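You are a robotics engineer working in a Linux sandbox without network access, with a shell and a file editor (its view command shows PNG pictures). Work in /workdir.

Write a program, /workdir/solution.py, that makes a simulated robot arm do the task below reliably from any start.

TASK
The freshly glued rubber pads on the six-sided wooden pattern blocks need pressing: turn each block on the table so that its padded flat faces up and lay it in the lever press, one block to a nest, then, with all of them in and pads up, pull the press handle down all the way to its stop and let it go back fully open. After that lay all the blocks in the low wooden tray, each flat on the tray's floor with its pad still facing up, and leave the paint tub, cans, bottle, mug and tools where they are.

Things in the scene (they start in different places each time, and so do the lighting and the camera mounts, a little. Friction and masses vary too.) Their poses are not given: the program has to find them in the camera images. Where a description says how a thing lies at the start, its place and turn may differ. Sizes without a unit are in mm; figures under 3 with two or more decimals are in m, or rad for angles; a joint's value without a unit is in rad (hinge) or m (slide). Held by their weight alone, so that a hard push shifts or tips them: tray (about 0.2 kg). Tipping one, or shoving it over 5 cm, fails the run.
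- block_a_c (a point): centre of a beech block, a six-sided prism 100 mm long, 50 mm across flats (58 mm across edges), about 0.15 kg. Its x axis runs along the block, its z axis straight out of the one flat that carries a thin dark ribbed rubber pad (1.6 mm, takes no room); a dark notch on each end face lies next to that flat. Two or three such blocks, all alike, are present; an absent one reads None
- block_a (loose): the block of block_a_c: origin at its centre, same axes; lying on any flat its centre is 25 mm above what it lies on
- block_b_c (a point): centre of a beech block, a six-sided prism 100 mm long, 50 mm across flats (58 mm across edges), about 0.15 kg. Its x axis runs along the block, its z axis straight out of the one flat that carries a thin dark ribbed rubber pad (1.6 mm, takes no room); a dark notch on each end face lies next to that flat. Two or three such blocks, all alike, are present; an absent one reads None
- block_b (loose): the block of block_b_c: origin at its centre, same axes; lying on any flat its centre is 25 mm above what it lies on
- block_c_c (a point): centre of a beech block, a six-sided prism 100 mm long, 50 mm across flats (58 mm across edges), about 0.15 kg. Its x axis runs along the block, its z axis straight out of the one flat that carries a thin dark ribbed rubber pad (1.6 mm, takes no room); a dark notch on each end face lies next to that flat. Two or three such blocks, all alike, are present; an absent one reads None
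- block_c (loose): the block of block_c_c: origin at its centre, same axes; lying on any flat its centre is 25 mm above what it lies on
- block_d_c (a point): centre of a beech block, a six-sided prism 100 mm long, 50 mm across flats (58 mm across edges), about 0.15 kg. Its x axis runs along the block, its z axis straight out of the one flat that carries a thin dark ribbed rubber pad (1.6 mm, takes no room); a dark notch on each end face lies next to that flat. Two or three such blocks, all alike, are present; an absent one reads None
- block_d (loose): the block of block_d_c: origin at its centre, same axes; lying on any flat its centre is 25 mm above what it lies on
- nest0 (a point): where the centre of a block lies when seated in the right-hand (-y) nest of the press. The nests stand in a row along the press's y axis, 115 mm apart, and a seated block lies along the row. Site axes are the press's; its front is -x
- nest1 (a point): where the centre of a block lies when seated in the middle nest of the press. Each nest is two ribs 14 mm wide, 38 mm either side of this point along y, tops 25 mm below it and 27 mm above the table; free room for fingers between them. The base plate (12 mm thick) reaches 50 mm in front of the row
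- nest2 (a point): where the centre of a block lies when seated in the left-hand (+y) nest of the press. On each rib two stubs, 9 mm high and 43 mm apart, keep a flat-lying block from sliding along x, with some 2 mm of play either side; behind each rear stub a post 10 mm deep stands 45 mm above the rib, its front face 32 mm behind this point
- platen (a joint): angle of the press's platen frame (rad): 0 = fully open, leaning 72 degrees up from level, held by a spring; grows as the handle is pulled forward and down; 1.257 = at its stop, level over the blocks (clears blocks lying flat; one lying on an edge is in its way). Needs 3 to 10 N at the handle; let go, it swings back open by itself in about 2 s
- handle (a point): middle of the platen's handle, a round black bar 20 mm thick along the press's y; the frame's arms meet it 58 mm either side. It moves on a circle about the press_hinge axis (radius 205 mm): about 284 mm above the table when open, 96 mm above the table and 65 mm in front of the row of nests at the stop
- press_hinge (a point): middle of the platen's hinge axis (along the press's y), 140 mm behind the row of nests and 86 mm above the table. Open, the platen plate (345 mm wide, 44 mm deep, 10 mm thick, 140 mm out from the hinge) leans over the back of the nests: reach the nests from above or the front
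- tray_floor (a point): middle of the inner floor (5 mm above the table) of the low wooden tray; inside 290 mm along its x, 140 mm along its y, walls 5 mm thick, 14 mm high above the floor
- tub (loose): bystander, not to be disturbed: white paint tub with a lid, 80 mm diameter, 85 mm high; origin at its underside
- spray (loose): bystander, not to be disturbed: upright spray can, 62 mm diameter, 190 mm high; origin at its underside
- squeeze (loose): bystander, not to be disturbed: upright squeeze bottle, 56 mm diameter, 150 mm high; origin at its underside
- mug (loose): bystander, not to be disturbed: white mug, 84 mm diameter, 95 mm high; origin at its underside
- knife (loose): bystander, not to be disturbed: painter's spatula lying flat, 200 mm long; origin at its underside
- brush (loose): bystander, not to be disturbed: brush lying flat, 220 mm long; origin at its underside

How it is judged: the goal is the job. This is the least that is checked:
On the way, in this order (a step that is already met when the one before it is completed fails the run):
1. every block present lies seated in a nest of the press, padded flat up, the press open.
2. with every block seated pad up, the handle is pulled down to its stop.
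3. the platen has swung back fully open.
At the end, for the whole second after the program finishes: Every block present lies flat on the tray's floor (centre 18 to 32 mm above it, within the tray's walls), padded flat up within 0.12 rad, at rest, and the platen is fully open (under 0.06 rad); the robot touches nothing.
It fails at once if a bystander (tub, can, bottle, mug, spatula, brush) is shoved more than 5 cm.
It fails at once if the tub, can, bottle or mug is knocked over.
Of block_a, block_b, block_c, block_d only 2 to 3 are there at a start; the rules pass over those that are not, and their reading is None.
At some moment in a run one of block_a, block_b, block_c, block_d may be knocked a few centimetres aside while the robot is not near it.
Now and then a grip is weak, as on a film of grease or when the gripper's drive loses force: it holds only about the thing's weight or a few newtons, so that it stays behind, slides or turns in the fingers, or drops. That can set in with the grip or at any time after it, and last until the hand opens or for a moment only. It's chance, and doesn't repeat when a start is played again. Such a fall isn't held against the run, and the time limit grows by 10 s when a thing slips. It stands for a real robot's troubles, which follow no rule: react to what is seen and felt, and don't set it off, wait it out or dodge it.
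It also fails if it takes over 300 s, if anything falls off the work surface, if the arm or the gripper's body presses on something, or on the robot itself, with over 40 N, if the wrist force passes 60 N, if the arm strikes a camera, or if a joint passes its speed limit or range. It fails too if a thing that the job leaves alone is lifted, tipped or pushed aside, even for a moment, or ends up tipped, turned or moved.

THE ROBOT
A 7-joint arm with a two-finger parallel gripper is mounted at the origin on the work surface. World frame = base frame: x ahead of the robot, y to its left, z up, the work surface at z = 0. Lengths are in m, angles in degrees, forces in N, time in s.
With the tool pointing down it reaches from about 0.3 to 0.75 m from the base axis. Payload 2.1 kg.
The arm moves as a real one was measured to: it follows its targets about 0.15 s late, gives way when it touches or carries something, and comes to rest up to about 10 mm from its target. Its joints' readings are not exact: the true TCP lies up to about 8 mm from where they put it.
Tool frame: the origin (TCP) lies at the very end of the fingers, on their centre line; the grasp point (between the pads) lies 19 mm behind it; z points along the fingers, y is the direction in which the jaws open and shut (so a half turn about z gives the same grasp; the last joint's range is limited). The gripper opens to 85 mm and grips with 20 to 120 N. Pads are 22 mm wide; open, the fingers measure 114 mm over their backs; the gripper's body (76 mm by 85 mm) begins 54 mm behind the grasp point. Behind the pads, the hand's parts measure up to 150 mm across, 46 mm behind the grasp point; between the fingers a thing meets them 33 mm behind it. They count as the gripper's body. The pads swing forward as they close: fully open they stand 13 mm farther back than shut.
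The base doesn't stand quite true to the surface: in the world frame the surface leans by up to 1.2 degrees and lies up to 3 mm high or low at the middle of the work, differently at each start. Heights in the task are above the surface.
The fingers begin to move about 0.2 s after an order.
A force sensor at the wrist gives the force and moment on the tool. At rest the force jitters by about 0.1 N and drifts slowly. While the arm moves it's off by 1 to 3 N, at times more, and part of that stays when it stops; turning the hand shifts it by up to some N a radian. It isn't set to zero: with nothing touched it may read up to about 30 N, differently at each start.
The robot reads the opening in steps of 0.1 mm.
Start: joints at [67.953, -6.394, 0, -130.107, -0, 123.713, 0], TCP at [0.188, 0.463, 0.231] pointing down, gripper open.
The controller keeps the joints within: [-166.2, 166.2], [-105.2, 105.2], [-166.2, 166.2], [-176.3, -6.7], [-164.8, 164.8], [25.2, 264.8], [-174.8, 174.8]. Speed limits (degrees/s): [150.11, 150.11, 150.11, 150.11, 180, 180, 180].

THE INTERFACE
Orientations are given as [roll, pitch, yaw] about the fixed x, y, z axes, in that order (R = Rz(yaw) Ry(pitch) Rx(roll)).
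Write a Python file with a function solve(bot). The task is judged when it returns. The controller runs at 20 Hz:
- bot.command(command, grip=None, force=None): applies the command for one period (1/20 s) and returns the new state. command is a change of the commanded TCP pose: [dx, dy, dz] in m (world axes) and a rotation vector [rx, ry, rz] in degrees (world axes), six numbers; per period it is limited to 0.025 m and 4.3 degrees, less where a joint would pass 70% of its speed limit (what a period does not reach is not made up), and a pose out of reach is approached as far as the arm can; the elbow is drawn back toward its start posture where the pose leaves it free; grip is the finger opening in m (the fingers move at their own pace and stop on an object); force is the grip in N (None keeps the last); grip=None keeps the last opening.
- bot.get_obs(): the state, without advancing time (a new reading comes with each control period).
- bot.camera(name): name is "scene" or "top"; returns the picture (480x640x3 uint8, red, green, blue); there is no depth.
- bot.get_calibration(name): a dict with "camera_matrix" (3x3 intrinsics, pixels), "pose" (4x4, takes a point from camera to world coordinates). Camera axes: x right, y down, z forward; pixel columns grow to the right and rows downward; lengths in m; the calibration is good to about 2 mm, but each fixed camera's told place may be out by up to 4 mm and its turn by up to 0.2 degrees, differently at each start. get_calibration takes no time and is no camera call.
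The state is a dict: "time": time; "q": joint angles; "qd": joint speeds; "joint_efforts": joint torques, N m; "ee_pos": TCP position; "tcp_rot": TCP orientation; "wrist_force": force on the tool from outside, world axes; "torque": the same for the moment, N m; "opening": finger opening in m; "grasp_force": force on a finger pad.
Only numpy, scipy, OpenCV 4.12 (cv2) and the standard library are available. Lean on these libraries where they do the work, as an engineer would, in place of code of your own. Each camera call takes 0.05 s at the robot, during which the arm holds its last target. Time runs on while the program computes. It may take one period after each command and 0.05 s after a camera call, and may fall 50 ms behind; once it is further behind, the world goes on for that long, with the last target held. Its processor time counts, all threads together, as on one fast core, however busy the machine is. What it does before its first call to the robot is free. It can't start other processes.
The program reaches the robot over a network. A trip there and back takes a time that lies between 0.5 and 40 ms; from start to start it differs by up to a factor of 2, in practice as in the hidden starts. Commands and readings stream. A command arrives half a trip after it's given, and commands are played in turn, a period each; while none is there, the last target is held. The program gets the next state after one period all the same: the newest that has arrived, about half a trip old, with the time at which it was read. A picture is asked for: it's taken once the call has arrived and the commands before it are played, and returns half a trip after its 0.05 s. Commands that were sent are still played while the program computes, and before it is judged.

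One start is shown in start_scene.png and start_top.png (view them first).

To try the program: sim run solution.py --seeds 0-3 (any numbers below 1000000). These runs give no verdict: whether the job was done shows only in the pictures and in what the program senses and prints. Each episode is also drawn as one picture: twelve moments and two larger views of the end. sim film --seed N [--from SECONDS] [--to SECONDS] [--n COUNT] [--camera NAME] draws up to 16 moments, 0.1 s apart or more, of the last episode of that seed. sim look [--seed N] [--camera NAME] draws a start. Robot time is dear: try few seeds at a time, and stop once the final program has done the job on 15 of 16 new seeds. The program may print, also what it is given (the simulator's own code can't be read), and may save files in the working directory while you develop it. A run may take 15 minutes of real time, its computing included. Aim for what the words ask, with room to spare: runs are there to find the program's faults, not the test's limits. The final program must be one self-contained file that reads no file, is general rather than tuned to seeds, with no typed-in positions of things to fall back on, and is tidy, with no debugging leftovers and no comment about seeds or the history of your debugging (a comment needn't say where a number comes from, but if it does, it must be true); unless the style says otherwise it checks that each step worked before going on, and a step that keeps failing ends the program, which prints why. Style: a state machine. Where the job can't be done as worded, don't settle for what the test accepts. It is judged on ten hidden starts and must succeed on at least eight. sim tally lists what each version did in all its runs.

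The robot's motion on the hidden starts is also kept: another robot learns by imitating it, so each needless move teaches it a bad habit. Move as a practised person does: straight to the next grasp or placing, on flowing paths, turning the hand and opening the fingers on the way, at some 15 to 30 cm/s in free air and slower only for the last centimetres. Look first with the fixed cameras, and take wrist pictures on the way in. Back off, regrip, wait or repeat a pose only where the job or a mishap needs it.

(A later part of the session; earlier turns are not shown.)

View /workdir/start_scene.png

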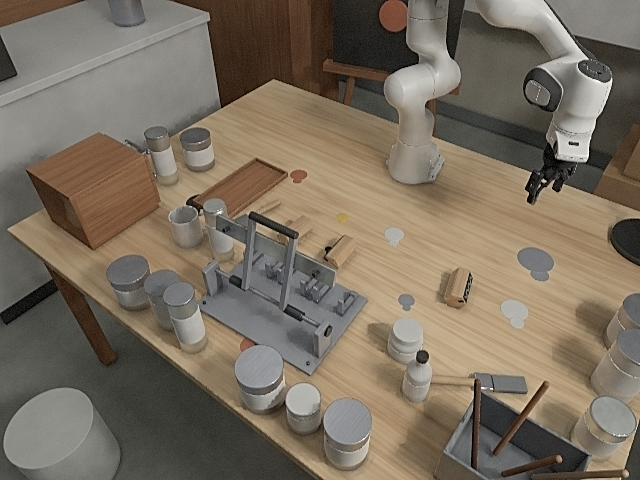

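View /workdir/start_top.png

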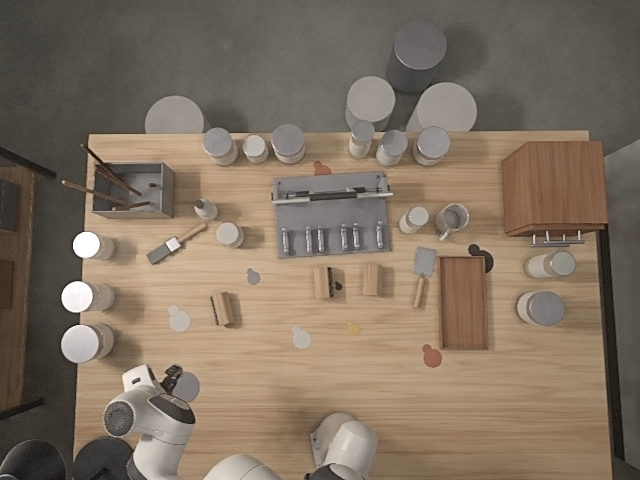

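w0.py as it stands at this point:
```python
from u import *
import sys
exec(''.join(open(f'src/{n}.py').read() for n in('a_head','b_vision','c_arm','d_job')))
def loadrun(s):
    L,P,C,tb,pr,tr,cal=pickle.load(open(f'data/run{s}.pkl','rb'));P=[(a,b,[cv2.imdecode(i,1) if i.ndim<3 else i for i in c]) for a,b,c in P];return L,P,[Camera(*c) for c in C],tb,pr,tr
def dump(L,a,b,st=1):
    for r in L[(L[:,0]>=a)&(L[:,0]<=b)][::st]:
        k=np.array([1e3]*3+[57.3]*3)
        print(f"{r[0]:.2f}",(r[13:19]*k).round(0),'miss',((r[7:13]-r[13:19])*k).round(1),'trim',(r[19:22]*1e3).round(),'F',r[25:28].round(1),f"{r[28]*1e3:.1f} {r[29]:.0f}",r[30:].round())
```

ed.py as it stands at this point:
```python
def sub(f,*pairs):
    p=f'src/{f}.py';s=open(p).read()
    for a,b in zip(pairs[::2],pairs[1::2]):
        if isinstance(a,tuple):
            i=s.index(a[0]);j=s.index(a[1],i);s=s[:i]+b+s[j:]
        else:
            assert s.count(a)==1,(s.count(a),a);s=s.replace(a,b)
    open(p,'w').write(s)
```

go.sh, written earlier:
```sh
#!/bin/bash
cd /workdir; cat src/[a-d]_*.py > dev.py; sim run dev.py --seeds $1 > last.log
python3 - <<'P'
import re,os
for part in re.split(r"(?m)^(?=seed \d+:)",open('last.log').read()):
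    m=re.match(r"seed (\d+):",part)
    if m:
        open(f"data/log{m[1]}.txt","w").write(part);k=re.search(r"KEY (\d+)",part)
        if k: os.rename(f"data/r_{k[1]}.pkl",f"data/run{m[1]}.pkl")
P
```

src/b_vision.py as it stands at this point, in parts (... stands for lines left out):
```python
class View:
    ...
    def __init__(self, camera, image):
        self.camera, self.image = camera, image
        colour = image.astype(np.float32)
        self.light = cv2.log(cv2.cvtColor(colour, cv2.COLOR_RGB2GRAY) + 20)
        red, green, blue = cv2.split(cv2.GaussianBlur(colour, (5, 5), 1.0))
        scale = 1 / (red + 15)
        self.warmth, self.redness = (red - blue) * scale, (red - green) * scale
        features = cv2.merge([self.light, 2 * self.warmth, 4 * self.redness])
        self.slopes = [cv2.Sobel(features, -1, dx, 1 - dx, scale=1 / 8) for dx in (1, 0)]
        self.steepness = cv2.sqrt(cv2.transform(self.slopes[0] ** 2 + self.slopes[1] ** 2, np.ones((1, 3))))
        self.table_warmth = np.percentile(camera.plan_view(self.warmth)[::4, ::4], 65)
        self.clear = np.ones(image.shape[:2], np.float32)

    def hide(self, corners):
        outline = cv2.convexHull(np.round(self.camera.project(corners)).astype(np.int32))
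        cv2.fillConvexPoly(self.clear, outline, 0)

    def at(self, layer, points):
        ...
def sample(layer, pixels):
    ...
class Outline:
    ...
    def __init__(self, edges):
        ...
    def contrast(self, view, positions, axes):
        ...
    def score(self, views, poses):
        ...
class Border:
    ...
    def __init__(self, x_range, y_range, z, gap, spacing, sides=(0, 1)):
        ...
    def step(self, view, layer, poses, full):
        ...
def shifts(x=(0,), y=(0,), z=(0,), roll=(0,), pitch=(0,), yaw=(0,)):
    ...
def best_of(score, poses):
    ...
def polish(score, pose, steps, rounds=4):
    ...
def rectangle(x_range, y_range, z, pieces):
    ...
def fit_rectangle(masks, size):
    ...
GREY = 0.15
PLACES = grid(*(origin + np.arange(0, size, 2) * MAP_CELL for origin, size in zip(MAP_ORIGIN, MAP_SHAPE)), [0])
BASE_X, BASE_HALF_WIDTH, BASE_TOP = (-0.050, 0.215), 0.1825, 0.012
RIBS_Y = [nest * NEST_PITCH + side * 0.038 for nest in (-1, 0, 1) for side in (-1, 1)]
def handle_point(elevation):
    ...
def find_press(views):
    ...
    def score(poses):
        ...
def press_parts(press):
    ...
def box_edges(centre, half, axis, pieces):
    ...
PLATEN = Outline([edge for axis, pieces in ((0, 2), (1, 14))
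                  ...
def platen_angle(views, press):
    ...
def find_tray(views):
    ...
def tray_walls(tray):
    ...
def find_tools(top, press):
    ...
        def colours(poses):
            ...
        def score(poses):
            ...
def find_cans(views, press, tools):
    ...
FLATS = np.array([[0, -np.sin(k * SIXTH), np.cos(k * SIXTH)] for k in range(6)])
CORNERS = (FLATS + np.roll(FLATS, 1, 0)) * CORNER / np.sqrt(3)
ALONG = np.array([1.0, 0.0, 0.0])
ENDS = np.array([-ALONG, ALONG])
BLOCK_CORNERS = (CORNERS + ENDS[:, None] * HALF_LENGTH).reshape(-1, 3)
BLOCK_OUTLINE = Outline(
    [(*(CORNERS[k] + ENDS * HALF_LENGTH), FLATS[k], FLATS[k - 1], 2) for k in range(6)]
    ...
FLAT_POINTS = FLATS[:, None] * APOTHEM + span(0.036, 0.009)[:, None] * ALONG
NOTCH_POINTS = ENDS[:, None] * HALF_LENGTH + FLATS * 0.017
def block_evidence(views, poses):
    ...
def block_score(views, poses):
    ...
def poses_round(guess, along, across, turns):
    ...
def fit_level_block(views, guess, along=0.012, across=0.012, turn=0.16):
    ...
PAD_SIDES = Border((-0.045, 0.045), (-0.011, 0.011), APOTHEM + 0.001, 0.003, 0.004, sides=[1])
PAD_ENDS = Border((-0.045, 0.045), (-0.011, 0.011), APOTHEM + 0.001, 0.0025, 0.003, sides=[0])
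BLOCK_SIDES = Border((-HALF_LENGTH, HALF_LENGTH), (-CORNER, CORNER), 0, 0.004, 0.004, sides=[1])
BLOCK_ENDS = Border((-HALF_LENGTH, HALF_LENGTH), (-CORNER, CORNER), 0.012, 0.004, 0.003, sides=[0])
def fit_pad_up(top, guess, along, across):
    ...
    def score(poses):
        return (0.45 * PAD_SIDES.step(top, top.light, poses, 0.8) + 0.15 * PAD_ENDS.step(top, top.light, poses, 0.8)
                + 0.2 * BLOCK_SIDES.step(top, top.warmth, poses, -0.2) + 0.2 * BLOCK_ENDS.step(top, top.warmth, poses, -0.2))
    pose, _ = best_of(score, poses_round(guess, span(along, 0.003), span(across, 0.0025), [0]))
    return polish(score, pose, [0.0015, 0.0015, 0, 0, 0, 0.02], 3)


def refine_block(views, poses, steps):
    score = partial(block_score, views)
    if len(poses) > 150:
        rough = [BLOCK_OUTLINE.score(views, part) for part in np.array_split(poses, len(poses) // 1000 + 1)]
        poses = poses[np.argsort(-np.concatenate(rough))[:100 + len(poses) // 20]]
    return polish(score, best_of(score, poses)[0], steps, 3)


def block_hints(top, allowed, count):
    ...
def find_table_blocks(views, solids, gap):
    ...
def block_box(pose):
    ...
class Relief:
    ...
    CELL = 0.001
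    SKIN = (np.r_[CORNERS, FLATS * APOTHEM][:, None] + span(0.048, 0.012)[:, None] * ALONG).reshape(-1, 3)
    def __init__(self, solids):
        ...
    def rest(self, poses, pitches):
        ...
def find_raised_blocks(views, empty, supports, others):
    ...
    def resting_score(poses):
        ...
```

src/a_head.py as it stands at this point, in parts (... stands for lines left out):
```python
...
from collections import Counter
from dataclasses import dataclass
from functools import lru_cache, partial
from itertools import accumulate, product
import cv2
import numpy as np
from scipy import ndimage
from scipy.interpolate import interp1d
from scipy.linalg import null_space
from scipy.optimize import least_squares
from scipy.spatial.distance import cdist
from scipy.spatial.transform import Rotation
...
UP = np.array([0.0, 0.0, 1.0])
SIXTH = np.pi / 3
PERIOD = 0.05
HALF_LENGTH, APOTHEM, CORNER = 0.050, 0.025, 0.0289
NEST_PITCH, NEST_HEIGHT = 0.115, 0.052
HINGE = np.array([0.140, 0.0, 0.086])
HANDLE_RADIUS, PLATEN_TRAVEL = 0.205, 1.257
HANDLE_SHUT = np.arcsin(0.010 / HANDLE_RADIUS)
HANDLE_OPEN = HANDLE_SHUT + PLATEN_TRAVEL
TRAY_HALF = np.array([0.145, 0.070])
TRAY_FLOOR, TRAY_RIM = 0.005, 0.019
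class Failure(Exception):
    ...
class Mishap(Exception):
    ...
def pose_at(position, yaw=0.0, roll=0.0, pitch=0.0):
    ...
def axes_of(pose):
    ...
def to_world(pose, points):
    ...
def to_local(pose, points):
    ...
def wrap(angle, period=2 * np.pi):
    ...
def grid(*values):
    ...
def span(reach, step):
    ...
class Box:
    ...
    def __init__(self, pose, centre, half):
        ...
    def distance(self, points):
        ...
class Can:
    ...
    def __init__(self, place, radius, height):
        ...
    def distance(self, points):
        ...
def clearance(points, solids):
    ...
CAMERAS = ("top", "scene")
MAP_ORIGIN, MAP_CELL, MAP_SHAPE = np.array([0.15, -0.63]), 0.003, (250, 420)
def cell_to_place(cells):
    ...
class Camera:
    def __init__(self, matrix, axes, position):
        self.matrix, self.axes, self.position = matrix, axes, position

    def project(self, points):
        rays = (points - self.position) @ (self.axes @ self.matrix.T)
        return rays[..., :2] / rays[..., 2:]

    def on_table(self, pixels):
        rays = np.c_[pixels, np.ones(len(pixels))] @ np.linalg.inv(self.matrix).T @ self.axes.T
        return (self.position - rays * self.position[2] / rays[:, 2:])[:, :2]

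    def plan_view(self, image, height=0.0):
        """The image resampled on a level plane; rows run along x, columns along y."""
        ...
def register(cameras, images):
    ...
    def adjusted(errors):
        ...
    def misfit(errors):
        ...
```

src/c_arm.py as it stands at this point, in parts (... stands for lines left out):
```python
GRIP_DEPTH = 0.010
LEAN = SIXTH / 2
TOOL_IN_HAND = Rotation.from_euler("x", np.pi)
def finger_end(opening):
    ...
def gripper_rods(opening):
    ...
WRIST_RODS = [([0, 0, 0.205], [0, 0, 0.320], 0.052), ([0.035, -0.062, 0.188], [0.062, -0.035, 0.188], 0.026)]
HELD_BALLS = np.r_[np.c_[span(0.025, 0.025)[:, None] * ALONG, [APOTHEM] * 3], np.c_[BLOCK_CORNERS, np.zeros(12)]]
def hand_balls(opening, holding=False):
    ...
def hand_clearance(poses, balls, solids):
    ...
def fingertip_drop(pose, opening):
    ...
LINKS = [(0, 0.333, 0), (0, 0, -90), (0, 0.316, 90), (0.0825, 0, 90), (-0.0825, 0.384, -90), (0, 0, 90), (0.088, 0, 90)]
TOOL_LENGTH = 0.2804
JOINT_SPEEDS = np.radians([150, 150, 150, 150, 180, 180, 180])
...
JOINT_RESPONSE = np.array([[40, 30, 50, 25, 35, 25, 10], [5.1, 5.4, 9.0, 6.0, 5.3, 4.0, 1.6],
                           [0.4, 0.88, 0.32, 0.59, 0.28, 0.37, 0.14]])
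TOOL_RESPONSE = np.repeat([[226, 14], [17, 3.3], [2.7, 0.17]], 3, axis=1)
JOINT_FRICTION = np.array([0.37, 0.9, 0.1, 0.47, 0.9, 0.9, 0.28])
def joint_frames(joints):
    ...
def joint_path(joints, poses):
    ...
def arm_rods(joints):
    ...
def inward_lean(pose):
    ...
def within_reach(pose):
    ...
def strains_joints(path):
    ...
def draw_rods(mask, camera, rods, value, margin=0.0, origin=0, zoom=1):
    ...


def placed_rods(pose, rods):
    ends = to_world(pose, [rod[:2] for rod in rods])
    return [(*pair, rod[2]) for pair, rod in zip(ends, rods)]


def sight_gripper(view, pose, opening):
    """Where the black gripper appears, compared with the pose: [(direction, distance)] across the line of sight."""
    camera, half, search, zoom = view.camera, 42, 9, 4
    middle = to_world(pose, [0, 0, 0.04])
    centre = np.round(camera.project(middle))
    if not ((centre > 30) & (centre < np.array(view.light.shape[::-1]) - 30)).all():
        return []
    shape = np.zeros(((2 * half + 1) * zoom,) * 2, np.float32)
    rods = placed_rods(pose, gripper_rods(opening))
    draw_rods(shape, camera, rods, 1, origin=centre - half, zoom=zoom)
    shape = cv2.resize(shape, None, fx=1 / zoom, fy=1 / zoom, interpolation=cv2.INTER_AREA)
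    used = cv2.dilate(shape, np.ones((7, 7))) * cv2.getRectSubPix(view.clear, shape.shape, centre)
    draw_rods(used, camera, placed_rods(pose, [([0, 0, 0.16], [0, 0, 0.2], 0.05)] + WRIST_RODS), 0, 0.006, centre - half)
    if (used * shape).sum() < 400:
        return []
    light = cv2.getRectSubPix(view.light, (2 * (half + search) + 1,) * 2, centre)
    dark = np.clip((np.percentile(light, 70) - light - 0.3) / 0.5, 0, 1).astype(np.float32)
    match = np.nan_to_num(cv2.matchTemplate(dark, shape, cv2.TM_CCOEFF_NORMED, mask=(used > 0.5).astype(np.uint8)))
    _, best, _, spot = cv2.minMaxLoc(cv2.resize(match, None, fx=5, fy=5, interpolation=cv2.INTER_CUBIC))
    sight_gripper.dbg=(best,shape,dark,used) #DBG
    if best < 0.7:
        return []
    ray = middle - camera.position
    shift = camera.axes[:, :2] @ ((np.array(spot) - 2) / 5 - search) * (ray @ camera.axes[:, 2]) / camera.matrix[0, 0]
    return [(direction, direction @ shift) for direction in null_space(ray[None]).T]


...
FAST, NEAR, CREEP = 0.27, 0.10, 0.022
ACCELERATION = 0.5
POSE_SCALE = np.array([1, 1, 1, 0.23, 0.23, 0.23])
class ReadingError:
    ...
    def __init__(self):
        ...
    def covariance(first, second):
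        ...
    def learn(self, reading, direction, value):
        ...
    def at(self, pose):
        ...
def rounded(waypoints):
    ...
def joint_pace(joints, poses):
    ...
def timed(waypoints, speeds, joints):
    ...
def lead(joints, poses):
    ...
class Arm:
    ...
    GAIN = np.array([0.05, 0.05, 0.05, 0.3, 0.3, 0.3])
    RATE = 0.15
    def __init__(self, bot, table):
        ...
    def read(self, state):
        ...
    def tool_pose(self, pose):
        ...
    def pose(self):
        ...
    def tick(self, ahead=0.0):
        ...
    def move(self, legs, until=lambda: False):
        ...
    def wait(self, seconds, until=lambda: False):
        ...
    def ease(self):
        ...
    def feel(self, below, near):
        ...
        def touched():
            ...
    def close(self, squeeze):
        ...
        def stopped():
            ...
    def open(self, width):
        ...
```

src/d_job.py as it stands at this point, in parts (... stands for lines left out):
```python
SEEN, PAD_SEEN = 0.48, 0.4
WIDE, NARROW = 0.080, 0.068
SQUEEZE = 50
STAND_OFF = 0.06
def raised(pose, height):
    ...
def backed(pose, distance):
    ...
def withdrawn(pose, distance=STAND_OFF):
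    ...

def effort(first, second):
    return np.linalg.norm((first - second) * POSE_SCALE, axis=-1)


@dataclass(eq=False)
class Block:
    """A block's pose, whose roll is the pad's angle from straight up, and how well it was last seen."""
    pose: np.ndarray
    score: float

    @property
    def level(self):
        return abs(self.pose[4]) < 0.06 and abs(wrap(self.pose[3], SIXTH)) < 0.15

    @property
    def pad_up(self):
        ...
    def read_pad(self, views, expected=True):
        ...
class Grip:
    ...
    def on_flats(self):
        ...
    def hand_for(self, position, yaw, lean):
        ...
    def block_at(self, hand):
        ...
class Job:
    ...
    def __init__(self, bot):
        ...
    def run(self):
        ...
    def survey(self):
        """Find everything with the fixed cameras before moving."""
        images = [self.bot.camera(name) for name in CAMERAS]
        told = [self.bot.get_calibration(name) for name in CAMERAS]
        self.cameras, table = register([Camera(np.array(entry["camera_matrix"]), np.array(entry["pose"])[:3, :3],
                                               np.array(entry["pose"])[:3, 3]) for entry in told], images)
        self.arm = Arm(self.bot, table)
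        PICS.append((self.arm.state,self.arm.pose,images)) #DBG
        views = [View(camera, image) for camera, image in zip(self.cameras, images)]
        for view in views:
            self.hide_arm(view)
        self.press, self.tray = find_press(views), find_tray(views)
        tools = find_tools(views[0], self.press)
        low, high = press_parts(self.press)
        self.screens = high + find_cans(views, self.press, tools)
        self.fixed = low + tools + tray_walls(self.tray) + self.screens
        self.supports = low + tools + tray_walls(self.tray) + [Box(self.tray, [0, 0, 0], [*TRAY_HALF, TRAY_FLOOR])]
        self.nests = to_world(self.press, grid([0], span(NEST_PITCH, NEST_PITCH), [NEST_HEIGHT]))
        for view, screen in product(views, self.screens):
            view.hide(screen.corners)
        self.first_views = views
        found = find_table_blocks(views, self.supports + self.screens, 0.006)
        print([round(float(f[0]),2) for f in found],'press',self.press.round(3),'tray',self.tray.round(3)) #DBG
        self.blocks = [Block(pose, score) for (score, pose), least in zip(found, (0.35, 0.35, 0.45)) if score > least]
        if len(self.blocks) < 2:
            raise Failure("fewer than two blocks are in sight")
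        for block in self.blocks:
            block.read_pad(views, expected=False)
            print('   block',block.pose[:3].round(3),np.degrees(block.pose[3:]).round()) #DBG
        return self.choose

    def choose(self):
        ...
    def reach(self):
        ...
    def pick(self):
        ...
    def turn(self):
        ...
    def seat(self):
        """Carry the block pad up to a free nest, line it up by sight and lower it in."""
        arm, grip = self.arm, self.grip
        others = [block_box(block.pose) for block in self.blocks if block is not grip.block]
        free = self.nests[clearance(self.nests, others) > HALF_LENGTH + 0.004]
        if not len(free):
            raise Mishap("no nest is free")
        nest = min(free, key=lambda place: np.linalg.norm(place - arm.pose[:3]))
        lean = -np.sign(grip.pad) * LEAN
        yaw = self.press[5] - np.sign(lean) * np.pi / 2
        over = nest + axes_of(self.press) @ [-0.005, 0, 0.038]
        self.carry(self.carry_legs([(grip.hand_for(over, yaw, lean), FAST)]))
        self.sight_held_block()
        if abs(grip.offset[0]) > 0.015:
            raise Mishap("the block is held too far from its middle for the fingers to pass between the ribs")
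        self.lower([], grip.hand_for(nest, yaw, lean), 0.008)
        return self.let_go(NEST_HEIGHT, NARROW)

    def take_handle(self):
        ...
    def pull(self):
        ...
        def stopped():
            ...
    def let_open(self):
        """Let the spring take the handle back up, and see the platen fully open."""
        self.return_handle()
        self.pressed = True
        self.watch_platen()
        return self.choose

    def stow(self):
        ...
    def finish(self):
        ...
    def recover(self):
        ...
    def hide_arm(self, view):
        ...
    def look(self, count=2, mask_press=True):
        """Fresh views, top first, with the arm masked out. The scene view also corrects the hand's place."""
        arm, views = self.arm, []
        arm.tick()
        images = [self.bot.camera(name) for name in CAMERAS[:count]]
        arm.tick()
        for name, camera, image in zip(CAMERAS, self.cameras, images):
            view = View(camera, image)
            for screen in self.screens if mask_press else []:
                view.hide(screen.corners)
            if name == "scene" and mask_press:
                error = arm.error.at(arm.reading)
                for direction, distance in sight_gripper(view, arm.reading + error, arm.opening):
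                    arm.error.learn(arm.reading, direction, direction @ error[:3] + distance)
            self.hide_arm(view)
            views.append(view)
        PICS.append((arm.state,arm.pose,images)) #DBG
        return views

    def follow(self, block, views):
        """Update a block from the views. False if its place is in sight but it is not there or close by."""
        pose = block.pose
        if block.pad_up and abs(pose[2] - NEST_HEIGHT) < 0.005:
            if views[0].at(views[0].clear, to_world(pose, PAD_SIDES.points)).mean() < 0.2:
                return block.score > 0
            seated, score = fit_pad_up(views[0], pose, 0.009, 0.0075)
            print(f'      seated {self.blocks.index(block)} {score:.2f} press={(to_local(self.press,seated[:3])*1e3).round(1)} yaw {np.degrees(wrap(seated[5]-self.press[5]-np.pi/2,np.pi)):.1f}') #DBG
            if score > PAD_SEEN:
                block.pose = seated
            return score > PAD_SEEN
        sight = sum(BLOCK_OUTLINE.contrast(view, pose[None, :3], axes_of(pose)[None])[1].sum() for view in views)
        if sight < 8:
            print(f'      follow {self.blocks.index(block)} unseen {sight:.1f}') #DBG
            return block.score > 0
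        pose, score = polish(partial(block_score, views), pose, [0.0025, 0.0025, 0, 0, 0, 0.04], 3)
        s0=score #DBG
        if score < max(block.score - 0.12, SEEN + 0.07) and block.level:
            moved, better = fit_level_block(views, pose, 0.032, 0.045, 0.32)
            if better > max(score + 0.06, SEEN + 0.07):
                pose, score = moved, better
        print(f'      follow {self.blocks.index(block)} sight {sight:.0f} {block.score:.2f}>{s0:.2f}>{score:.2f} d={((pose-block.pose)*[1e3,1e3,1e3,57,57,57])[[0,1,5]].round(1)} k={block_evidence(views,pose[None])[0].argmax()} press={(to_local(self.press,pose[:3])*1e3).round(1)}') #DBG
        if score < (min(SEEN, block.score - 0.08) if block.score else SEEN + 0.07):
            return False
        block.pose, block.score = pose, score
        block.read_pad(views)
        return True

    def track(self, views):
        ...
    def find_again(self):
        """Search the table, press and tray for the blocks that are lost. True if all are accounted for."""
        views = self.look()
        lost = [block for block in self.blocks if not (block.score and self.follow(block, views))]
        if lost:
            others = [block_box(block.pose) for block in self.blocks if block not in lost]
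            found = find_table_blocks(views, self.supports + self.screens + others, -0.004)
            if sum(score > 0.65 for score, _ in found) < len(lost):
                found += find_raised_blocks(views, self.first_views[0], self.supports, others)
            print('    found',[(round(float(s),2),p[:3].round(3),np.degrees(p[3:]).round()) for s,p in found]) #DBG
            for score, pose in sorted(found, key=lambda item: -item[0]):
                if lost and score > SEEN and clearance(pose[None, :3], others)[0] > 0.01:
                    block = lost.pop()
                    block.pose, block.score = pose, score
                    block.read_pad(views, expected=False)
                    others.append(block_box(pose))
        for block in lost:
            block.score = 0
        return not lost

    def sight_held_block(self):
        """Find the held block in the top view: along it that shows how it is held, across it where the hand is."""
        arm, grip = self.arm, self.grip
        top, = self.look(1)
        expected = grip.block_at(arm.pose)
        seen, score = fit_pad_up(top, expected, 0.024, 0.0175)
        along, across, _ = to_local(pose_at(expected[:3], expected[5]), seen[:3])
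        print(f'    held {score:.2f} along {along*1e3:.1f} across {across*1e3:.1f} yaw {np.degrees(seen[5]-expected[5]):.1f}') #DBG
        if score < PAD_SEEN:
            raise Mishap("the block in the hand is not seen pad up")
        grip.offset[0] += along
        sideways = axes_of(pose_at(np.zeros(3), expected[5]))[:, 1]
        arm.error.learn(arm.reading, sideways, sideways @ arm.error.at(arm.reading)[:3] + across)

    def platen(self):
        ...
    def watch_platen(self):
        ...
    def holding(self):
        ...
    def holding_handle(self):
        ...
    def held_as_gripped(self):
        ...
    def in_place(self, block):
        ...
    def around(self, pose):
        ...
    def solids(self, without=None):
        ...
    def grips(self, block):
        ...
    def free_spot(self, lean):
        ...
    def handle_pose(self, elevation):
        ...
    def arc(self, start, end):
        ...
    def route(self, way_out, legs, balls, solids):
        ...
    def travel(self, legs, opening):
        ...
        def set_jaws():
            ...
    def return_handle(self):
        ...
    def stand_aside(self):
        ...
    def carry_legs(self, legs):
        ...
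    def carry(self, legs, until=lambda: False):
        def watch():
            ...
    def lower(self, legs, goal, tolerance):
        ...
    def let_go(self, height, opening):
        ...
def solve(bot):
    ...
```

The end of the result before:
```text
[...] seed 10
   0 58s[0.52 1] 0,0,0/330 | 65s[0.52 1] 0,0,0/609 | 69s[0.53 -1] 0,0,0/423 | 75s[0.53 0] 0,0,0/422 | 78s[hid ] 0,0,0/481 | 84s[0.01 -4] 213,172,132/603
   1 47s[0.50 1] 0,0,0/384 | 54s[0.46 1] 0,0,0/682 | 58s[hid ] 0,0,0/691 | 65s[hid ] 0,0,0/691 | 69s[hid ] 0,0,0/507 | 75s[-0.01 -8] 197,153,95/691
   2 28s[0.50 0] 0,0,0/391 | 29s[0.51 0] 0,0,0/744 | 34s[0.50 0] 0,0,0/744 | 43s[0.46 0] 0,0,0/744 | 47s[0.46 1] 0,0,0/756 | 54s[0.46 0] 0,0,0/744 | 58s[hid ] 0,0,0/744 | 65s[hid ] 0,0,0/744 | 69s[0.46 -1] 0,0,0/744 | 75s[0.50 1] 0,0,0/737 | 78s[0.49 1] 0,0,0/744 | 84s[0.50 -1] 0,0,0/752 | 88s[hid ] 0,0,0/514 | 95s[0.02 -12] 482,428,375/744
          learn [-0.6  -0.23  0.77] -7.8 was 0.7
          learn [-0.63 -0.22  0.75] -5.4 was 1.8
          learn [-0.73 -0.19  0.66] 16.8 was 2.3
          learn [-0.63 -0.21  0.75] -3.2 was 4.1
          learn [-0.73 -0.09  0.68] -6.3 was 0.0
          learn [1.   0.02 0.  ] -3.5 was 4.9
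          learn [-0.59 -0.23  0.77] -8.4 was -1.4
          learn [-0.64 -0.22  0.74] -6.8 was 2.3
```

```bash
cd /workdir; cat > r3.py <<'E'
from w0 import *
ims=[]
for s,t,n in (('2',56,0),('2',62,0),('2',79,0),('6',70,1),('6',79,1),('6',90,2),('8',23.4,0),('8',36,0),('10',54,0),('4',49,0),('10',43,1),('7',29,1)):
  L,P,C,tb,pr,tr=loadrun(s)
  st,pose,im=min(P,key=lambda p:abs(p[0]['time']-t))
  v=View(C[0],im[0])
  links = [(*to_local(tb, rod[:2]), rod[2]) for rod in arm_rods(np.radians(st['q']))]
  draw_rods(v.clear, v.camera, links + placed_rods(pose, gripper_rods(st['opening']) + WRIST_RODS), 0, 0.003)
  g=pose_at(to_world(pr,[0,(n-1)*.115,.052]),pr[5]+np.pi/2)
  ps=poses_round(g,span(.012,.002),[0],[0])
  print(s,t);print(' pad',PAD_ENDS.step(v,v.light,ps,.8).round(2));print(' blk',BLOCK_ENDS.step(v,v.warmth,ps,-.2).round(2));print(' sid',PAD_SIDES.step(v,v.light,ps,.8).round(2))
  pts=to_world(g,grid(span(.08,.0004),span(.04,.0004),[.025])).reshape(401,201,3).transpose(1,0,2)
  c=v.at(v.image,pts).copy()
  for x in(-50,-45,45,50): c[::4,int(200+x/.4)]=(0,255,0)
  ims.append(c)
cv2.imwrite('a.png',np.vstack([np.hstack(ims[i:i+3]) for i in range(0,12,3)])[...,::-1])
E
python3 r3.py
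```

View /workdir/a.png

```text
2 56
 pad [-0.14 -0.11 -0.13 -0.2  -0.09  0.46  0.82  0.73 -0.05 -0.57 -0.43 -0.21  0.13]
 blk [-0.26 -0.21 -0.1   0.02  0.11  0.14  0.13  0.12  0.1   0.09  0.09  0.1   0.07]
 sid [0.48 0.5  0.58 0.64 0.72 0.76 0.75 0.73 0.73 0.69 0.64 0.6  0.56]
2 62
 pad [-0.06 -0.03  0.04  0.05  0.04 -0.11 -0.32 -0.32  0.13  0.63  0.65  0.32 -0.28]
 blk [-0.37 -0.36 -0.3  -0.19 -0.03  0.13  0.24  0.28  0.28  0.25  0.25  0.24  0.22]
 sid [0.52 0.53 0.55 0.56 0.58 0.6  0.63 0.65 0.67 0.67 0.67 0.66 0.66]
2 79
 pad [-0.15 -0.13  0.02  0.12  0.16 -0.03 -0.31 -0.48  0.14  0.8   0.78  0.21 -0.35]
 blk [-0.28 -0.27 -0.22 -0.11  0.03  0.18  0.28  0.3   0.27  0.19  0.13  0.12  0.17]
 sid [0.51 0.53 0.54 0.56 0.57 0.59 0.61 0.63 0.64 0.64 0.64 0.65 0.63]
6 70
 pad [ 0.25 -0.17 -0.43 -0.37  0.16  0.54  0.53  0.2  -0.25 -0.44 -0.32 -0.03  0.08]
 blk [ 0.08  0.14  0.14  0.08  0.01 -0.02 -0.01  0.07  0.13  0.17  0.17  0.15  0.12]
 sid [0.58 0.61 0.62 0.64 0.65 0.65 0.65 0.65 0.64 0.62 0.61 0.59 0.58]
6 79
 pad [-0.25 -0.48 -0.07  0.52  0.58  0.24 -0.21 -0.37 -0.28 -0.07  0.06  0.04 -0.05]
 blk [ 0.21  0.22  0.15  0.04 -0.02  0.02  0.07  0.12  0.12  0.09  0.06  0.05  0.05]
 sid [0.62 0.63 0.65 0.65 0.65 0.64 0.63 0.62 0.6  0.59 0.57 0.56 0.55]
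6 90
 pad [-0.09 -0.16 -0.21 -0.16 -0.01  0.44  0.64  0.39 -0.09 -0.23 -0.1   0.03  0.08]
 blk [-0.1  -0.04  0.04  0.11  0.19  0.23  0.24  0.21  0.17  0.1  -0.   -0.1  -0.18]
 sid [0.44 0.46 0.48 0.5  0.52 0.53 0.52 0.52 0.5  0.48 0.44 0.4  0.37]
8 23.4
 pad [-0.22 -0.06  0.57  0.76  0.55 -0.06 -0.36 -0.35 -0.21 -0.02  0.02 -0.09 -0.11]
 blk [0.07 0.11 0.13 0.16 0.19 0.22 0.22 0.18 0.14 0.1  0.07 0.04 0.01]
 sid [0.71 0.76 0.77 0.76 0.77 0.75 0.7  0.65 0.61 0.58 0.55 0.5  0.48]
8 36
 pad [-0.32 -0.16  0.54  0.75  0.55 -0.07 -0.37 -0.36 -0.21  0.01  0.08 -0.02 -0.14]
 blk [0.07 0.1  0.1  0.12 0.16 0.19 0.21 0.2  0.17 0.14 0.11 0.08 0.06]
 sid [0.8  0.83 0.83 0.83 0.83 0.82 0.81 0.79 0.77 0.76 0.74 0.72 0.7 ]
10 54
 pad [ 0.06  0.04 -0.06 -0.18  0.04  0.37  0.58  0.41 -0.02 -0.47 -0.46 -0.25  0.04]
 blk [-0.19 -0.08  0.05  0.15  0.2   0.17  0.11  0.04  0.01  0.01  0.03  0.06  0.06]
 sid [0.46 0.51 0.54 0.6  0.62 0.65 0.64 0.64 0.6  0.57 0.51 0.49 0.43]
4 49
 pad [ 0.08 -0.14 -0.16  0.08  0.58  0.72  0.48 -0.28 -0.6  -0.43 -0.13  0.02  0.08]
 blk [-0.03  0.05  0.09  0.09  0.06  0.03  0.   -0.01  0.01  0.01  0.02  0.03  0.03]
 sid [0.53 0.61 0.67 0.71 0.72 0.72 0.69 0.67 0.62 0.59 0.54 0.52 0.47]
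10 43
 pad [ 0.05 -0.03 -0.16 -0.23  0.09  0.49  0.59  0.28 -0.16 -0.4  -0.38 -0.23 -0.04]
 blk [ 0.08  0.14  0.22  0.28  0.28  0.21  0.11  0.03 -0.01 -0.01  0.02  0.06  0.09]
 sid [0.46 0.5  0.56 0.6  0.63 0.66 0.66 0.67 0.64 0.6  0.53 0.49 0.41]
7 29
 pad [-0.07 -0.01 -0.03  0.05  0.33  0.73  0.64 -0.07 -0.61 -0.39 -0.15  0.11  0.12]
 blk [ 0.18  0.28  0.36  0.4   0.4   0.37  0.34  0.32  0.25  0.16  0.05 -0.06 -0.12]
 sid [0.64 0.67 0.72 0.74 0.77 0.75 0.75 0.73 0.74 0.72 0.72 0.71 0.7 ]
```

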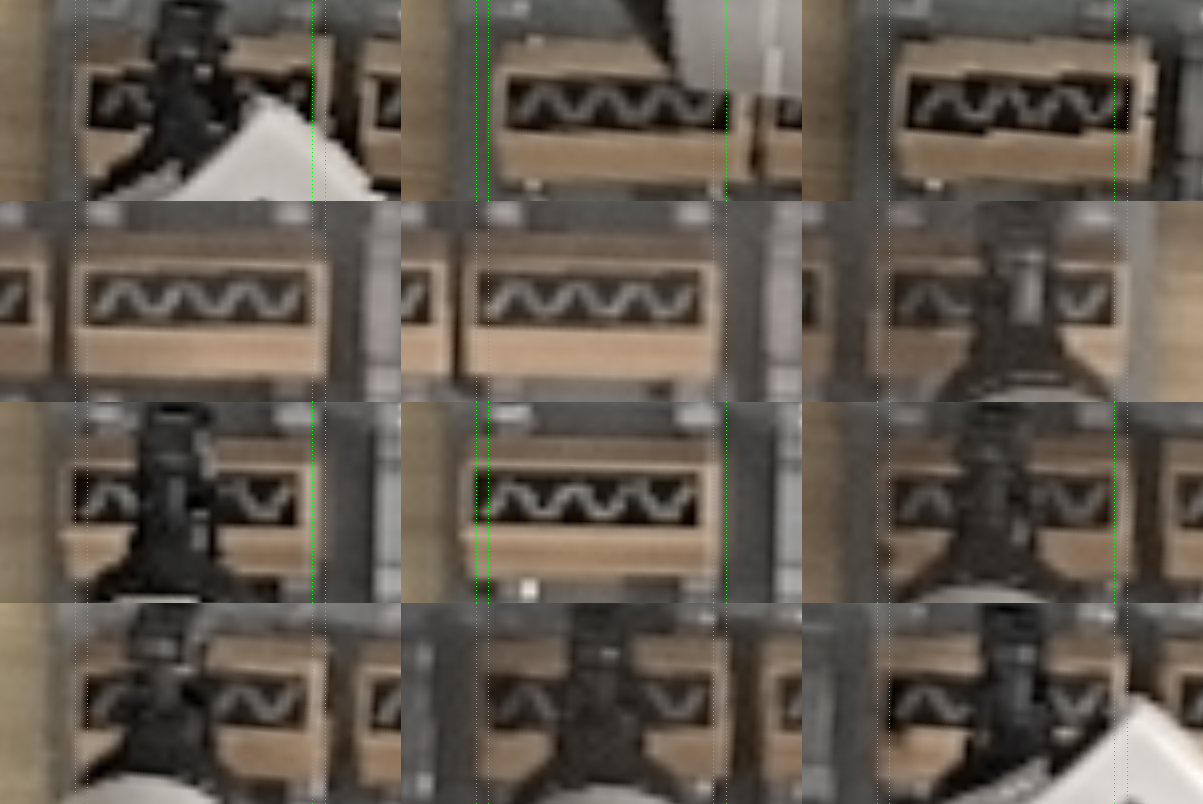

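```bash
cd /workdir; python3 - <<'E'
from w0 import *
np.set_printoptions(linewidth=250,suppress=True)
L,P,C,tb,pr,tr=loadrun('2');print(pr);dump(L,55.0,58.5,2)
E
grep -A3 take_handle data/log2.txt; grep -B4 -A8 "16.8 was" data/log*.txt | cut -c1-170
```

```text
[ 0.60502921  0.03653958  0.          0.          0.         -0.06572279]
55.04 [597. -80.  68. -30.  -0.  86.] miss [-0.1  1.2  1.8  0.1  0.3  0.3] trim [ 5. -1.  6.] F [ -0.2  -2.8 -13. ] 49.2 52 [ -21.   22.   12. -140.    2.  192.  -98.]
55.14 [599. -79.  64. -30.  -0.  86.] miss [-0.8 -0.   1.6  0.2  0.2  0.1] trim [ 5. -1.  6.] F [ -0.8  -2.8 -12.2] 49.2 52 [ -20.   23.   12. -140.    2.  192.  -98.]
55.24 [599. -78.  63. -30.  -0.  86.] miss [-1.1 -1.2  0.6  0.1  0.1 -0.1] trim [ 5. -1.  7.] F [ -0.5  -2.5 -12. ] 49.2 52 [ -19.   23.   11. -140.    2.  193.  -98.]
55.34 [599. -77.  61. -30.   0.  86.] miss [-0.8 -1.5 -0.4  0.1 -0.  -0.2] trim [ 5. -1.  7.] F [ -0.4  -2.7 -11.7] 49.2 52 [ -19.   23.   11. -140.    2.  193.  -98.]
55.44 [598. -78.  59. -30.   0.  86.] miss [-0.1 -0.9 -0.8 -0.  -0.1 -0.1] trim [ 5. -2.  7.] F [ -0.3  -2.2 -12.2] 49.2 52 [ -19.   23.   11. -140.    2.  193.  -98.]
55.54 [598. -78.  57. -30.   0.  86.] miss [ 0.3 -0.1 -0.9  0.  -0.2 -0.2] trim [ 5. -2.  6.] F [  0.1  -2.5 -11.3] 49.2 52 [ -19.   24.   11. -140.    2.  193.  -98.]
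55.64 [599. -79.  57. -30.   0.  86.] miss [-0.3  0.   0.1  0.3 -0.2 -0.2] trim [ 5. -2.  6.] F [-3.1 -1.8 -6.6] 49.2 53 [ -19.   24.   11. -140.    1.  194.  -98.]
55.74 [599. -79.  57. -30.   0.  87.] miss [-0.8  0.2 -0.2  0.3 -0.3 -0.3] trim [ 5. -2.  6.] F [ -1.6  -2.3 -10.3] 49.2 53 [ -19.   24.   10. -140.    1.  194.  -98.]
55.84 [600. -79.  58. -30.   0.  87.] miss [-1.7  0.4 -0.9  0.5 -0.3 -0.3] trim [ 4. -2.  6.] F [-0.6 -2.2 -9.8] 55.1 0 [ -19.   24.   10. -140.    1.  194.  -98.]
55.94 [602. -79.  59. -31.   0.  87.] miss [-3.1  0.5 -2.   0.6 -0.3 -0.4] trim [ 4. -2.  6.] F [ -0.6  -2.3 -10. ] 67.6 0 [ -19.   24.   10. -139.    1.  194.  -98.]
56.27 [602. -79.  59. -31.   0.  87.] miss [-3.5  0.4 -2.2  0.7 -0.3 -0.3] trim [ 3. -2.  5.] F [ -0.6  -2.5 -10.4] 68.0 0 [ -19.   24.   10. -139.    1.  194.  -98.]
56.37 [602. -79.  59. -30.   0.  87.] miss [-3.7  0.4 -1.8  0.7 -0.2 -0.3] trim [ 2. -2.  5.] F [ -0.7  -2.6 -10.8] 68.0 0 [ -19.   24.   10. -139.    1.  193.  -98.]
56.47 [602. -79.  61. -30.   0.  86.] miss [-4.2  0.3 -1.7  0.4 -0.1 -0.2] trim [ 0. -1.  4.] F [ -0.9  -2.  -11.6] 68.0 0 [ -19.   23.   10. -139.    1.  191.  -98.]
56.57 [601. -79.  65. -28.  -0.  86.] miss [-5.5  0.2 -2.7  0.1  0.2  0. ] trim [-1. -1.  3.] F [ -0.8  -2.2 -10.7] 68.0 0 [ -19.   22.   10. -138.    1.  188.  -97.]
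56.67 [599. -78.  72. -25.  -0.  86.] miss [-6.2 -0.  -3.2 -0.1  0.4  0.1] trim [-3. -1.  3.] F [ -0.5  -2.5 -11.9] 68.0 0 [ -19.   20.   10. -137.    1.  182.  -97.]
56.77 [594. -78.  79. -21.  -0.  86.] miss [-5.7 -0.3 -2.4 -0.2  0.6  0.1] trim [-4. -1.  2.] F [ -0.3  -3.4 -10.3] 68.0 0 [ -19.   18.   10. -136.    1.  176.  -97.]
56.87 [587. -78.  88. -18.  -0.  87.] miss [-4.7 -0.7 -0.6 -0.2  0.5 -0.2] trim [-6. -1.  1.] F [  1.2  -2.4 -11.1] 68.0 0 [ -18.   16.   10. -135.    1.  168.  -96.]
56.97 [581. -77.  98. -14.  -0.  87.] miss [-3.8 -1.2  2.  -0.2  0.3 -0.4] trim [-7. -2.  1.] F [  0.5  -3.  -10.8] 68.0 0 [ -17.   15.    9. -133.    0.  162.  -96.]
57.07 [573. -76. 110. -11.   0.  87.] miss [-2.9 -1.6  4.2  0.   0.1 -0.5] trim [-9. -2.  2.] F [  0.3  -3.  -10.7] 68.0 0 [ -16.   13.    8. -132.   -0.  156.  -95.]
57.17 [565. -75. 128.  -9.   0.  86.] miss [-1.7 -1.4  4.6  0.1 -0.1 -0.3] trim [-9. -3.  3.] F [ -0.2  -2.7 -11.6] 68.0 0 [ -16.   10.    8. -131.   -0.  151.  -94.]
57.27 [556. -76. 150.  -7.   1.  86.] miss [-0.3  0.6  2.4  0.2 -0.3 -0.1] trim [-10.  -3.   5.] F [ -0.4  -3.3 -11.5] 54.9 0 [ -16.    7.    7. -131.   -0.  146.  -93.]
57.37 [547. -78. 175.  -6.   1.  85.] miss [ 1.7  3.7 -1.3  0.2 -0.6  0.2] trim [-10.  -2.   5.] F [ 0.8 -3.6 -9.4] 50.0 0 [ -16.    4.    7. -131.   -0.  141.  -93.]
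57.47 [538. -78. 197.  -5.   1.  84.] miss [ 3.9  5.  -4.2  0.1 -0.6  0.3] trim [-9. -1.  4.] F [-0.  -2.7 -9.5] 50.0 0 [ -15.    1.    7. -131.    0.  137.  -92.]
57.57 [532. -76. 213.  -5.   1.  83.] miss [ 5.3  4.  -4.4  0.1 -0.5  0.2] trim [-8.  0.  3.] F [-0.3 -3.  -9.4] 50.0 0 [ -15.   -1.    7. -130.    0.  134.  -91.]
57.67 [529. -72. 225.  -4.   1.  81.] miss [ 5.2  1.5 -2.4  0.  -0.5  0. ] trim [-6.  1.  2.] F [-0.4 -3.1 -9.9] 50.0 0 [ -15.   -3.    7. -130.    0.  132.  -89.]
57.77 [528. -67. 235.  -4.   1.  78.] miss [ 3.7 -1.2 -0.4  0.  -0.4 -0. ] trim [-5.  2.  1.] F [-1.1 -2.7 -9.8] 50.0 0 [ -14.   -3.    7. -129.    0.  130.  -86.]
57.87 [529. -64. 243.  -4.   0.  75.] miss [ 2.  -2.2  0.6  0.  -0.2 -0. ] trim [-4.  1.  1.] F [-1.1 -2.4 -9.6] 50.0 0 [ -14.   -4.    7. -128.    0.  128.  -83.]
57.97 [531. -62. 250.  -4.   0.  71.] miss [ 0.9 -1.6  0.4  0.   0.   0.1] trim [-3.  0.  1.] F [ -0.5  -3.  -10.7] 50.0 0 [ -14.   -4.    7. -127.    0.  126.  -78.]
58.07 [532. -61. 256.  -3.   0.  67.] miss [ 1.3 -0.6 -0.7  0.   0.2  0.3] trim [-3.  0.  2.] F [ -0.4  -3.3 -10.6] 50.0 0 [ -14.   -4.    7. -126.    0.  125.  -74.]
58.17 [535. -58. 260.  -3.  -0.  61.] miss [ 2.2 -0.2 -1.2 -0.1  0.5  0.4] trim [-2. -0.  1.] F [ -1.2  -2.9 -10.6] 50.0 0 [ -13.   -3.    7. -125.    0.  124.  -68.]
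58.27 [539. -55. 262.  -3.  -0.  55.] miss [ 1.9 -0.1 -0.3 -0.3  0.6  0.4] trim [-2. -0.  1.] F [ -1.1  -4.  -10.8] 50.0 0 [ -13.   -3.    7. -123.    0.  123.  -62.]
58.37 [544. -52. 263.  -2.  -0.  49.] miss [ 0.9  0.   0.9 -0.4  0.4  0.4] trim [-1. -0.  1.] F [ -1.1  -3.  -10. ] 50.0 0 [ -12.   -2.    7. -122.   -0.  122.  -55.]
58.47 [549. -49. 265.  -2.   0.  43.] miss [-0.1  0.1  1.4 -0.4  0.2  0.3] trim [-1. -0.  1.] F [  0.   -3.7 -10.2] 50.0 0 [ -12.   -1.    7. -120.   -1.  121.  -47.]
     56.09 take_handle q=[ -19.   24.   10. -139.    1.  194.  -98.] trim=[  3.  -2.   6. -12.   6.   4.]
        route [[0.599, -0.076, 0.058], [0.568, -0.074, 0.109], [0.521, -0.065, 0.249], [0.637, 0.027, 0.319], [0.689, 0.031, 0.324]] 0.0021
          learn [-0.55  0.81 -0.22] 4.1 was 4.9
          learn [-0.62 -0.22  0.76] -5.8 was -0.5
data/log7.txt-        held 0.62 along -4.9 across 5.0 yaw 0.0
data/log7.txt-          learn [-1.    0.04  0.  ] 4.9 was -0.2
data/log7.txt-        lowered True [-0.2 -1.7  0.5 -0.1  0.3  0.2] 0.049210000000000004
data/log7.txt-          learn [-0.41  0.89 -0.19] 0.9 was 1.0
data/log7.txt:          learn [-0.73 -0.19  0.66] 16.8 was 2.3
data/log7.txt-          seated 0 0.61 press=[ 0.8 -1.7 52. ] yaw -1.0
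data/log7.txt-          seated 1 0.57 press=[  0.2 116.1  52. ] yaw -0.6
data/log7.txt-     29.34 choose q=[  31.   26.  -24. -137.  -20.  192.  -56.] trim=[  2.   2.   5. -12.   1.  15.]
data/log7.txt-     29.34 take_handle q=[  31.   26.  -24. -137.  -20.  192.  -56.] trim=[  2.   2.   5. -12.   1.  15.]
data/log7.txt-        route [[0.6, 0.089, 0.069], [0.573, 0.089, 0.108], [0.525, 0.081, 0.178], [0.635, 0.075, 0.319], [0.687, 0.081, 0.324]] 0.002
data/log7.txt-          learn [-0.51  0.83 -0.21] 2.3 was 2.4
data/log7.txt-          learn [-0.63 -0.21  0.75] -3.2 was 4.1
data/log7.txt-        handle 0.018354000000000002 [ 0.3  1.3  1.3  0.1  0.4 -0.2]
```

```bash
cd /workdir; cat > r4.py <<'E'
from w0 import *
for s in map(str,range(2,11)):
  L,P,C,tb,pr,tr=loadrun(s);o=[]
  for st,pose,im in P[1:]:
    if len(im)<2 or st['opening']<.046: continue
    v=View(C[1],im[1])
    for b in press_parts(pr)[1]: v.hide(b.corners)
    sight_gripper.dbg=None
    r=sight_gripper(v,pose,st['opening'])
    if r:
      b,sh,dk,us=sight_gripper.dbg
      o.append(f"{st['time']:.0f}s z{pose[2]*1e3:.0f} n{(us*sh).sum():.0f} m{b:.2f}")
  print(s,' | '.join(o))
E
python3 r4.py
```

```text
2 4s z75 n870 m0.79 | 23s z75 n1011 m0.79 | 34s z75 n893 m0.78 | 40s z27 n537 m0.72 | 47s z27 n528 m0.72 | 62s z319 n1205 m0.78 | 92s z103 n427 m0.84 | 101s z121 n719 m0.84 | 101s z121 n717 m0.84
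3 4s z76 n863 m0.78 | 22s z77 n723 m0.78 | 34s z319 n1204 m0.74 | 59s z102 n843 m0.72 | 64s z31 n1010 m0.73 | 73s z116 n769 m0.85 | 74s z116 n768 m0.85
4 4s z75 n714 m0.79 | 22s z74 n958 m0.80 | 34s z78 n1273 m0.78 | 52s z317 n1249 m0.80 | 69s z22 n549 m0.82 | 78s z24 n650 m0.71 | 82s z102 n408 m0.77 | 90s z129 n703 m0.84 | 90s z128 n708 m0.83
5 4s z76 n744 m0.73 | 16s z76 n946 m0.80 | 21s z27 n483 m0.74 | 28s z29 n474 m0.75 | 37s z58 n571 m0.80 | 43s z317 n1264 m0.73 | 72s z122 n799 m0.83 | 72s z122 n801 m0.83
6 4s z74 n1018 m0.81 | 16s z75 n990 m0.77 | 21s z28 n716 m0.75 | 28s z28 n758 m0.73 | 37s z60 n483 m0.78 | 41s z77 n741 m0.76 | 41s z76 n764 m0.76 | 43s z76 n767 m0.76 | 44s z78 n756 m0.76 | 62s z116 n824 m0.77 | 81s z99 n861 m0.77 | 81s z99 n860 m0.78 | 82s z78 n833 m0.79 | 93s z314 n1168 m0.76 | 133s z115 n723 m0.81 | 133s z114 n700 m0.80
7 4s z76 n1071 m0.78 | 22s z76 n1024 m0.80 | 29s z69 n643 m0.79 | 35s z318 n1286 m0.75 | 65s z123 n807 m0.82 | 65s z123 n803 m0.82
8 4s z76 n1213 m0.76 | 16s z75 n739 m0.80 | 25s z119 n539 m0.75 | 27s z119 n533 m0.73 | 29s z105 n870 m0.71 | 76s z124 n773 m0.81 | 76s z123 n773 m0.81
9 4s z73 n1207 m0.78 | 16s z74 n721 m0.81 | 33s z317 n1243 m0.77 | 63s z75 n772 m0.77 | 69s z125 n831 m0.83 | 70s z125 n833 m0.84
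10 4s z72 n1162 m0.78 | 28s z79 n523 m0.80 | 29s z78 n544 m0.80 | 43s z63 n568 m0.72 | 47s z77 n452 m0.78 | 58s z316 n1198 m0.73 | 97s z120 n752 m0.81 | 98s z120 n754 m0.81
```

```bash
cd /workdir; python3 - <<'E'
from ed import sub
sub('b_vision','''def refine_block(''','''def unmoved(before, after, pose):
    """Whether a block's place in the grey press shows the same colours in two pictures from one camera."""
    patch = np.zeros_like(after.clear)
    cv2.fillConvexPoly(patch, after.camera.hull(to_world(pose, BLOCK_CORNERS)), 1)
    patch = cv2.erode(patch * before.clear * after.clear, np.ones((3, 3)))
    return (np.abs(after.warmth - before.warmth) * patch > 0.14).sum() < 10


def refine_block(''','''        outline = cv2.convexHull(np.round(self.camera.project(corners)).astype(np.int32))
        cv2.fillConvexPoly(self.clear, outline, 0)''','''        cv2.fillConvexPoly(self.clear, self.camera.hull(corners), 0)''','self.camera, self.image = camera, image','self.camera = camera\n        self.image=image #DBG')
sub('a_head','''    def on_table(''','''    def hull(self, points):
        return cv2.convexHull(np.round(self.project(points)).astype(np.int32))

    def on_table(''')
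sub('c_arm','def sight_gripper(view, pose, opening):','def sight_gripper(view, pose, opening, believable):',
'''    if best < 0.7:
        return []
    ray''','''    ray''','''    return [(direction, direction @ shift)''','''    if best < 0.7 or np.linalg.norm(shift) > believable:
        if best>.7: print('      REJECT',shift) #DBG
        return []
    return [(direction, direction @ shift)''')
sub('d_job','''straight up, and how well it was last seen."""
    pose: np.ndarray
    score: float
''','''straight up, how well it was last seen and the scene view then."""
    pose: np.ndarray
    score: float
    witness: View
''','Block(pose, score) for','Block(pose, score, views[1]) for',
'''                for direction, distance in sight_gripper(view, arm.reading + error, arm.opening):''',
'''                believable = 0.0115 if len(arm.error.values) > 2 else 0.018
                for direction, distance in sight_gripper(view, arm.reading + error, arm.opening, believable):''',
'''.mean() < 0.2:
                return block.score > 0''','''.mean() < 0.2:
                return block.score > 0 and unmoved(block.witness, views[1], pose)''',
'block.pose = seated','block.pose, block.witness = seated, views[1]',
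'''        block.pose, block.score = pose, score
        block.read_pad(views)''','''        block.pose, block.score, block.witness = pose, score, views[1]
        block.read_pad(views)''',
'''                    block.pose, block.score = pose, score
''','''                    block.pose, block.score, block.witness = pose, score, views[1]
''',
'''back up, and see the platen fully open."""
        self.return_handle()
        self.pressed = True
        self.watch_platen()
''','''back up. The pressing counts only if every block is still seated."""
        self.return_handle()
        self.watch_platen()
        self.track(self.look())
        self.pressed = all(self.in_place(block) for block in self.blocks)
''',
'[-0.005, 0, 0.038]','[-0.005, 0, 0.054]',
'''        along, across, _ = to_local(pose_at(expected[:3], expected[5]), seen[:3])
''','''        along, across, _ = to_local(pose_at(expected[:3], expected[5]), seen[:3]) #DBG
''',
'''        grip.offset[0] += along
        sideways = axes_of(pose_at(np.zeros(3), expected[5]))[:, 1]
        arm.error.learn(arm.reading, sideways, sideways @ arm.error.at(arm.reading)[:3] + across)
''','''        lengthways, sideways, _ = axes_of(pose_at(np.zeros(3), expected[5])).T
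        arm.error.learn(arm.reading, sideways, sideways @ (arm.error.at(arm.reading) + seen - expected)[:3])
        grip.offset[0] = lengthways @ (seen - arm.pose)[:3]
''')
E
cat > ev.sh <<'E'
for s in "$@"; do grep -E "^seed|s, [a-z_]*:|Done|Stopped|Error|Traceback|fail|wrist|REJECT|INJECT" data/log$s.txt | grep -v drawn| sed 's/peaks.*limit): //' | cut -c1-200; done
E
./go.sh 11-18; bash ev.sh {11..18}; tail -8 last.log
```

```text
seed 11: ran (70.08 s, 1.26 s of it while the program computed)
  {'wrist_N': 21.14, 'joint_speed': 0.56}
    Done: 2 blocks pressed and lying pad up in the tray.
seed 12: ran (73.43 s, 1.45 s of it while the program computed)
  {'wrist_N': 19.08, 'joint_speed': 0.53}
    Done: 2 blocks pressed and lying pad up in the tray.
seed 13: ran (65.27 s, 1.32 s of it while the program computed)
  {'wrist_N': 20.16, 'joint_speed': 0.48}
          REJECT [-0.01919911 -0.00284139  0.01831975]
    Done: 2 blocks pressed and lying pad up in the tray.
seed 14: ran (108.39 s, 1.52 s of it while the program computed)
  {'wrist_N': 24.91, 'joint_speed': 0.53}
    Done: 3 blocks pressed and lying pad up in the tray.
seed 15: ran (131.71 s, 3.59 s of it while the program computed)
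  {'wrist_N': 29.6, 'joint_speed': 0.56}
    40.8 s, reach: a block is not where it was
    45.4 s, reach: a block is not where it was
    76.1 s, seat: the block in the hand is not seen pad up
    Done: 3 blocks pressed and lying pad up in the tray.
seed 16: ran (95.54 s, 1.43 s of it while the program computed)
  {'wrist_N': 21.47, 'joint_speed': 0.51}
    Done: 3 blocks pressed and lying pad up in the tray.
seed 17: ran (262.63 s, 12.25 s of it while the program computed)
  {'wrist_N': 22.64, 'joint_speed': 0.51}
    60.8 s, take_handle: a block is not where it was
    66.5 s, reach: a block is not where it was
          REJECT [-0.01149066 -0.01674425  0.01985186]
    94.6 s, seat: a block is not where it was
    117.5 s, seat: a block is not where it was
    143.6 s, seat: a block is not where it was
    156.0 s, pick: the hand ran into something
    156.1 s, turn: the block slipped out of the fingers
    172.0 s, seat: the block did not come to rest at the height it should
    182.9 s, seat: a block is not where it was
    195.6 s, pick: the jaws closed to 41 mm instead of on a block
    Done: 3 blocks pressed and lying pad up in the tray.
seed 18: ran (94.69 s, 1.52 s of it while the program computed)
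  {'wrist_N': 22.95, 'joint_speed': 0.54}
    Done: 3 blocks pressed and lying pad up in the tray.
seed 12 drawn, picture: /workdir/pics/film_105_12.png
seed 13 drawn, picture: /workdir/pics/film_105_13.png
seed 14 drawn, picture: /workdir/pics/film_105_14.png
seed 15 drawn, picture: /workdir/pics/film_105_15.png
seed 16 drawn, picture: /workdir/pics/film_105_16.png
seed 17 drawn, picture: /workdir/pics/film_105_17.png
seed 18 drawn, picture: /workdir/pics/film_105_18.png
8 run
```

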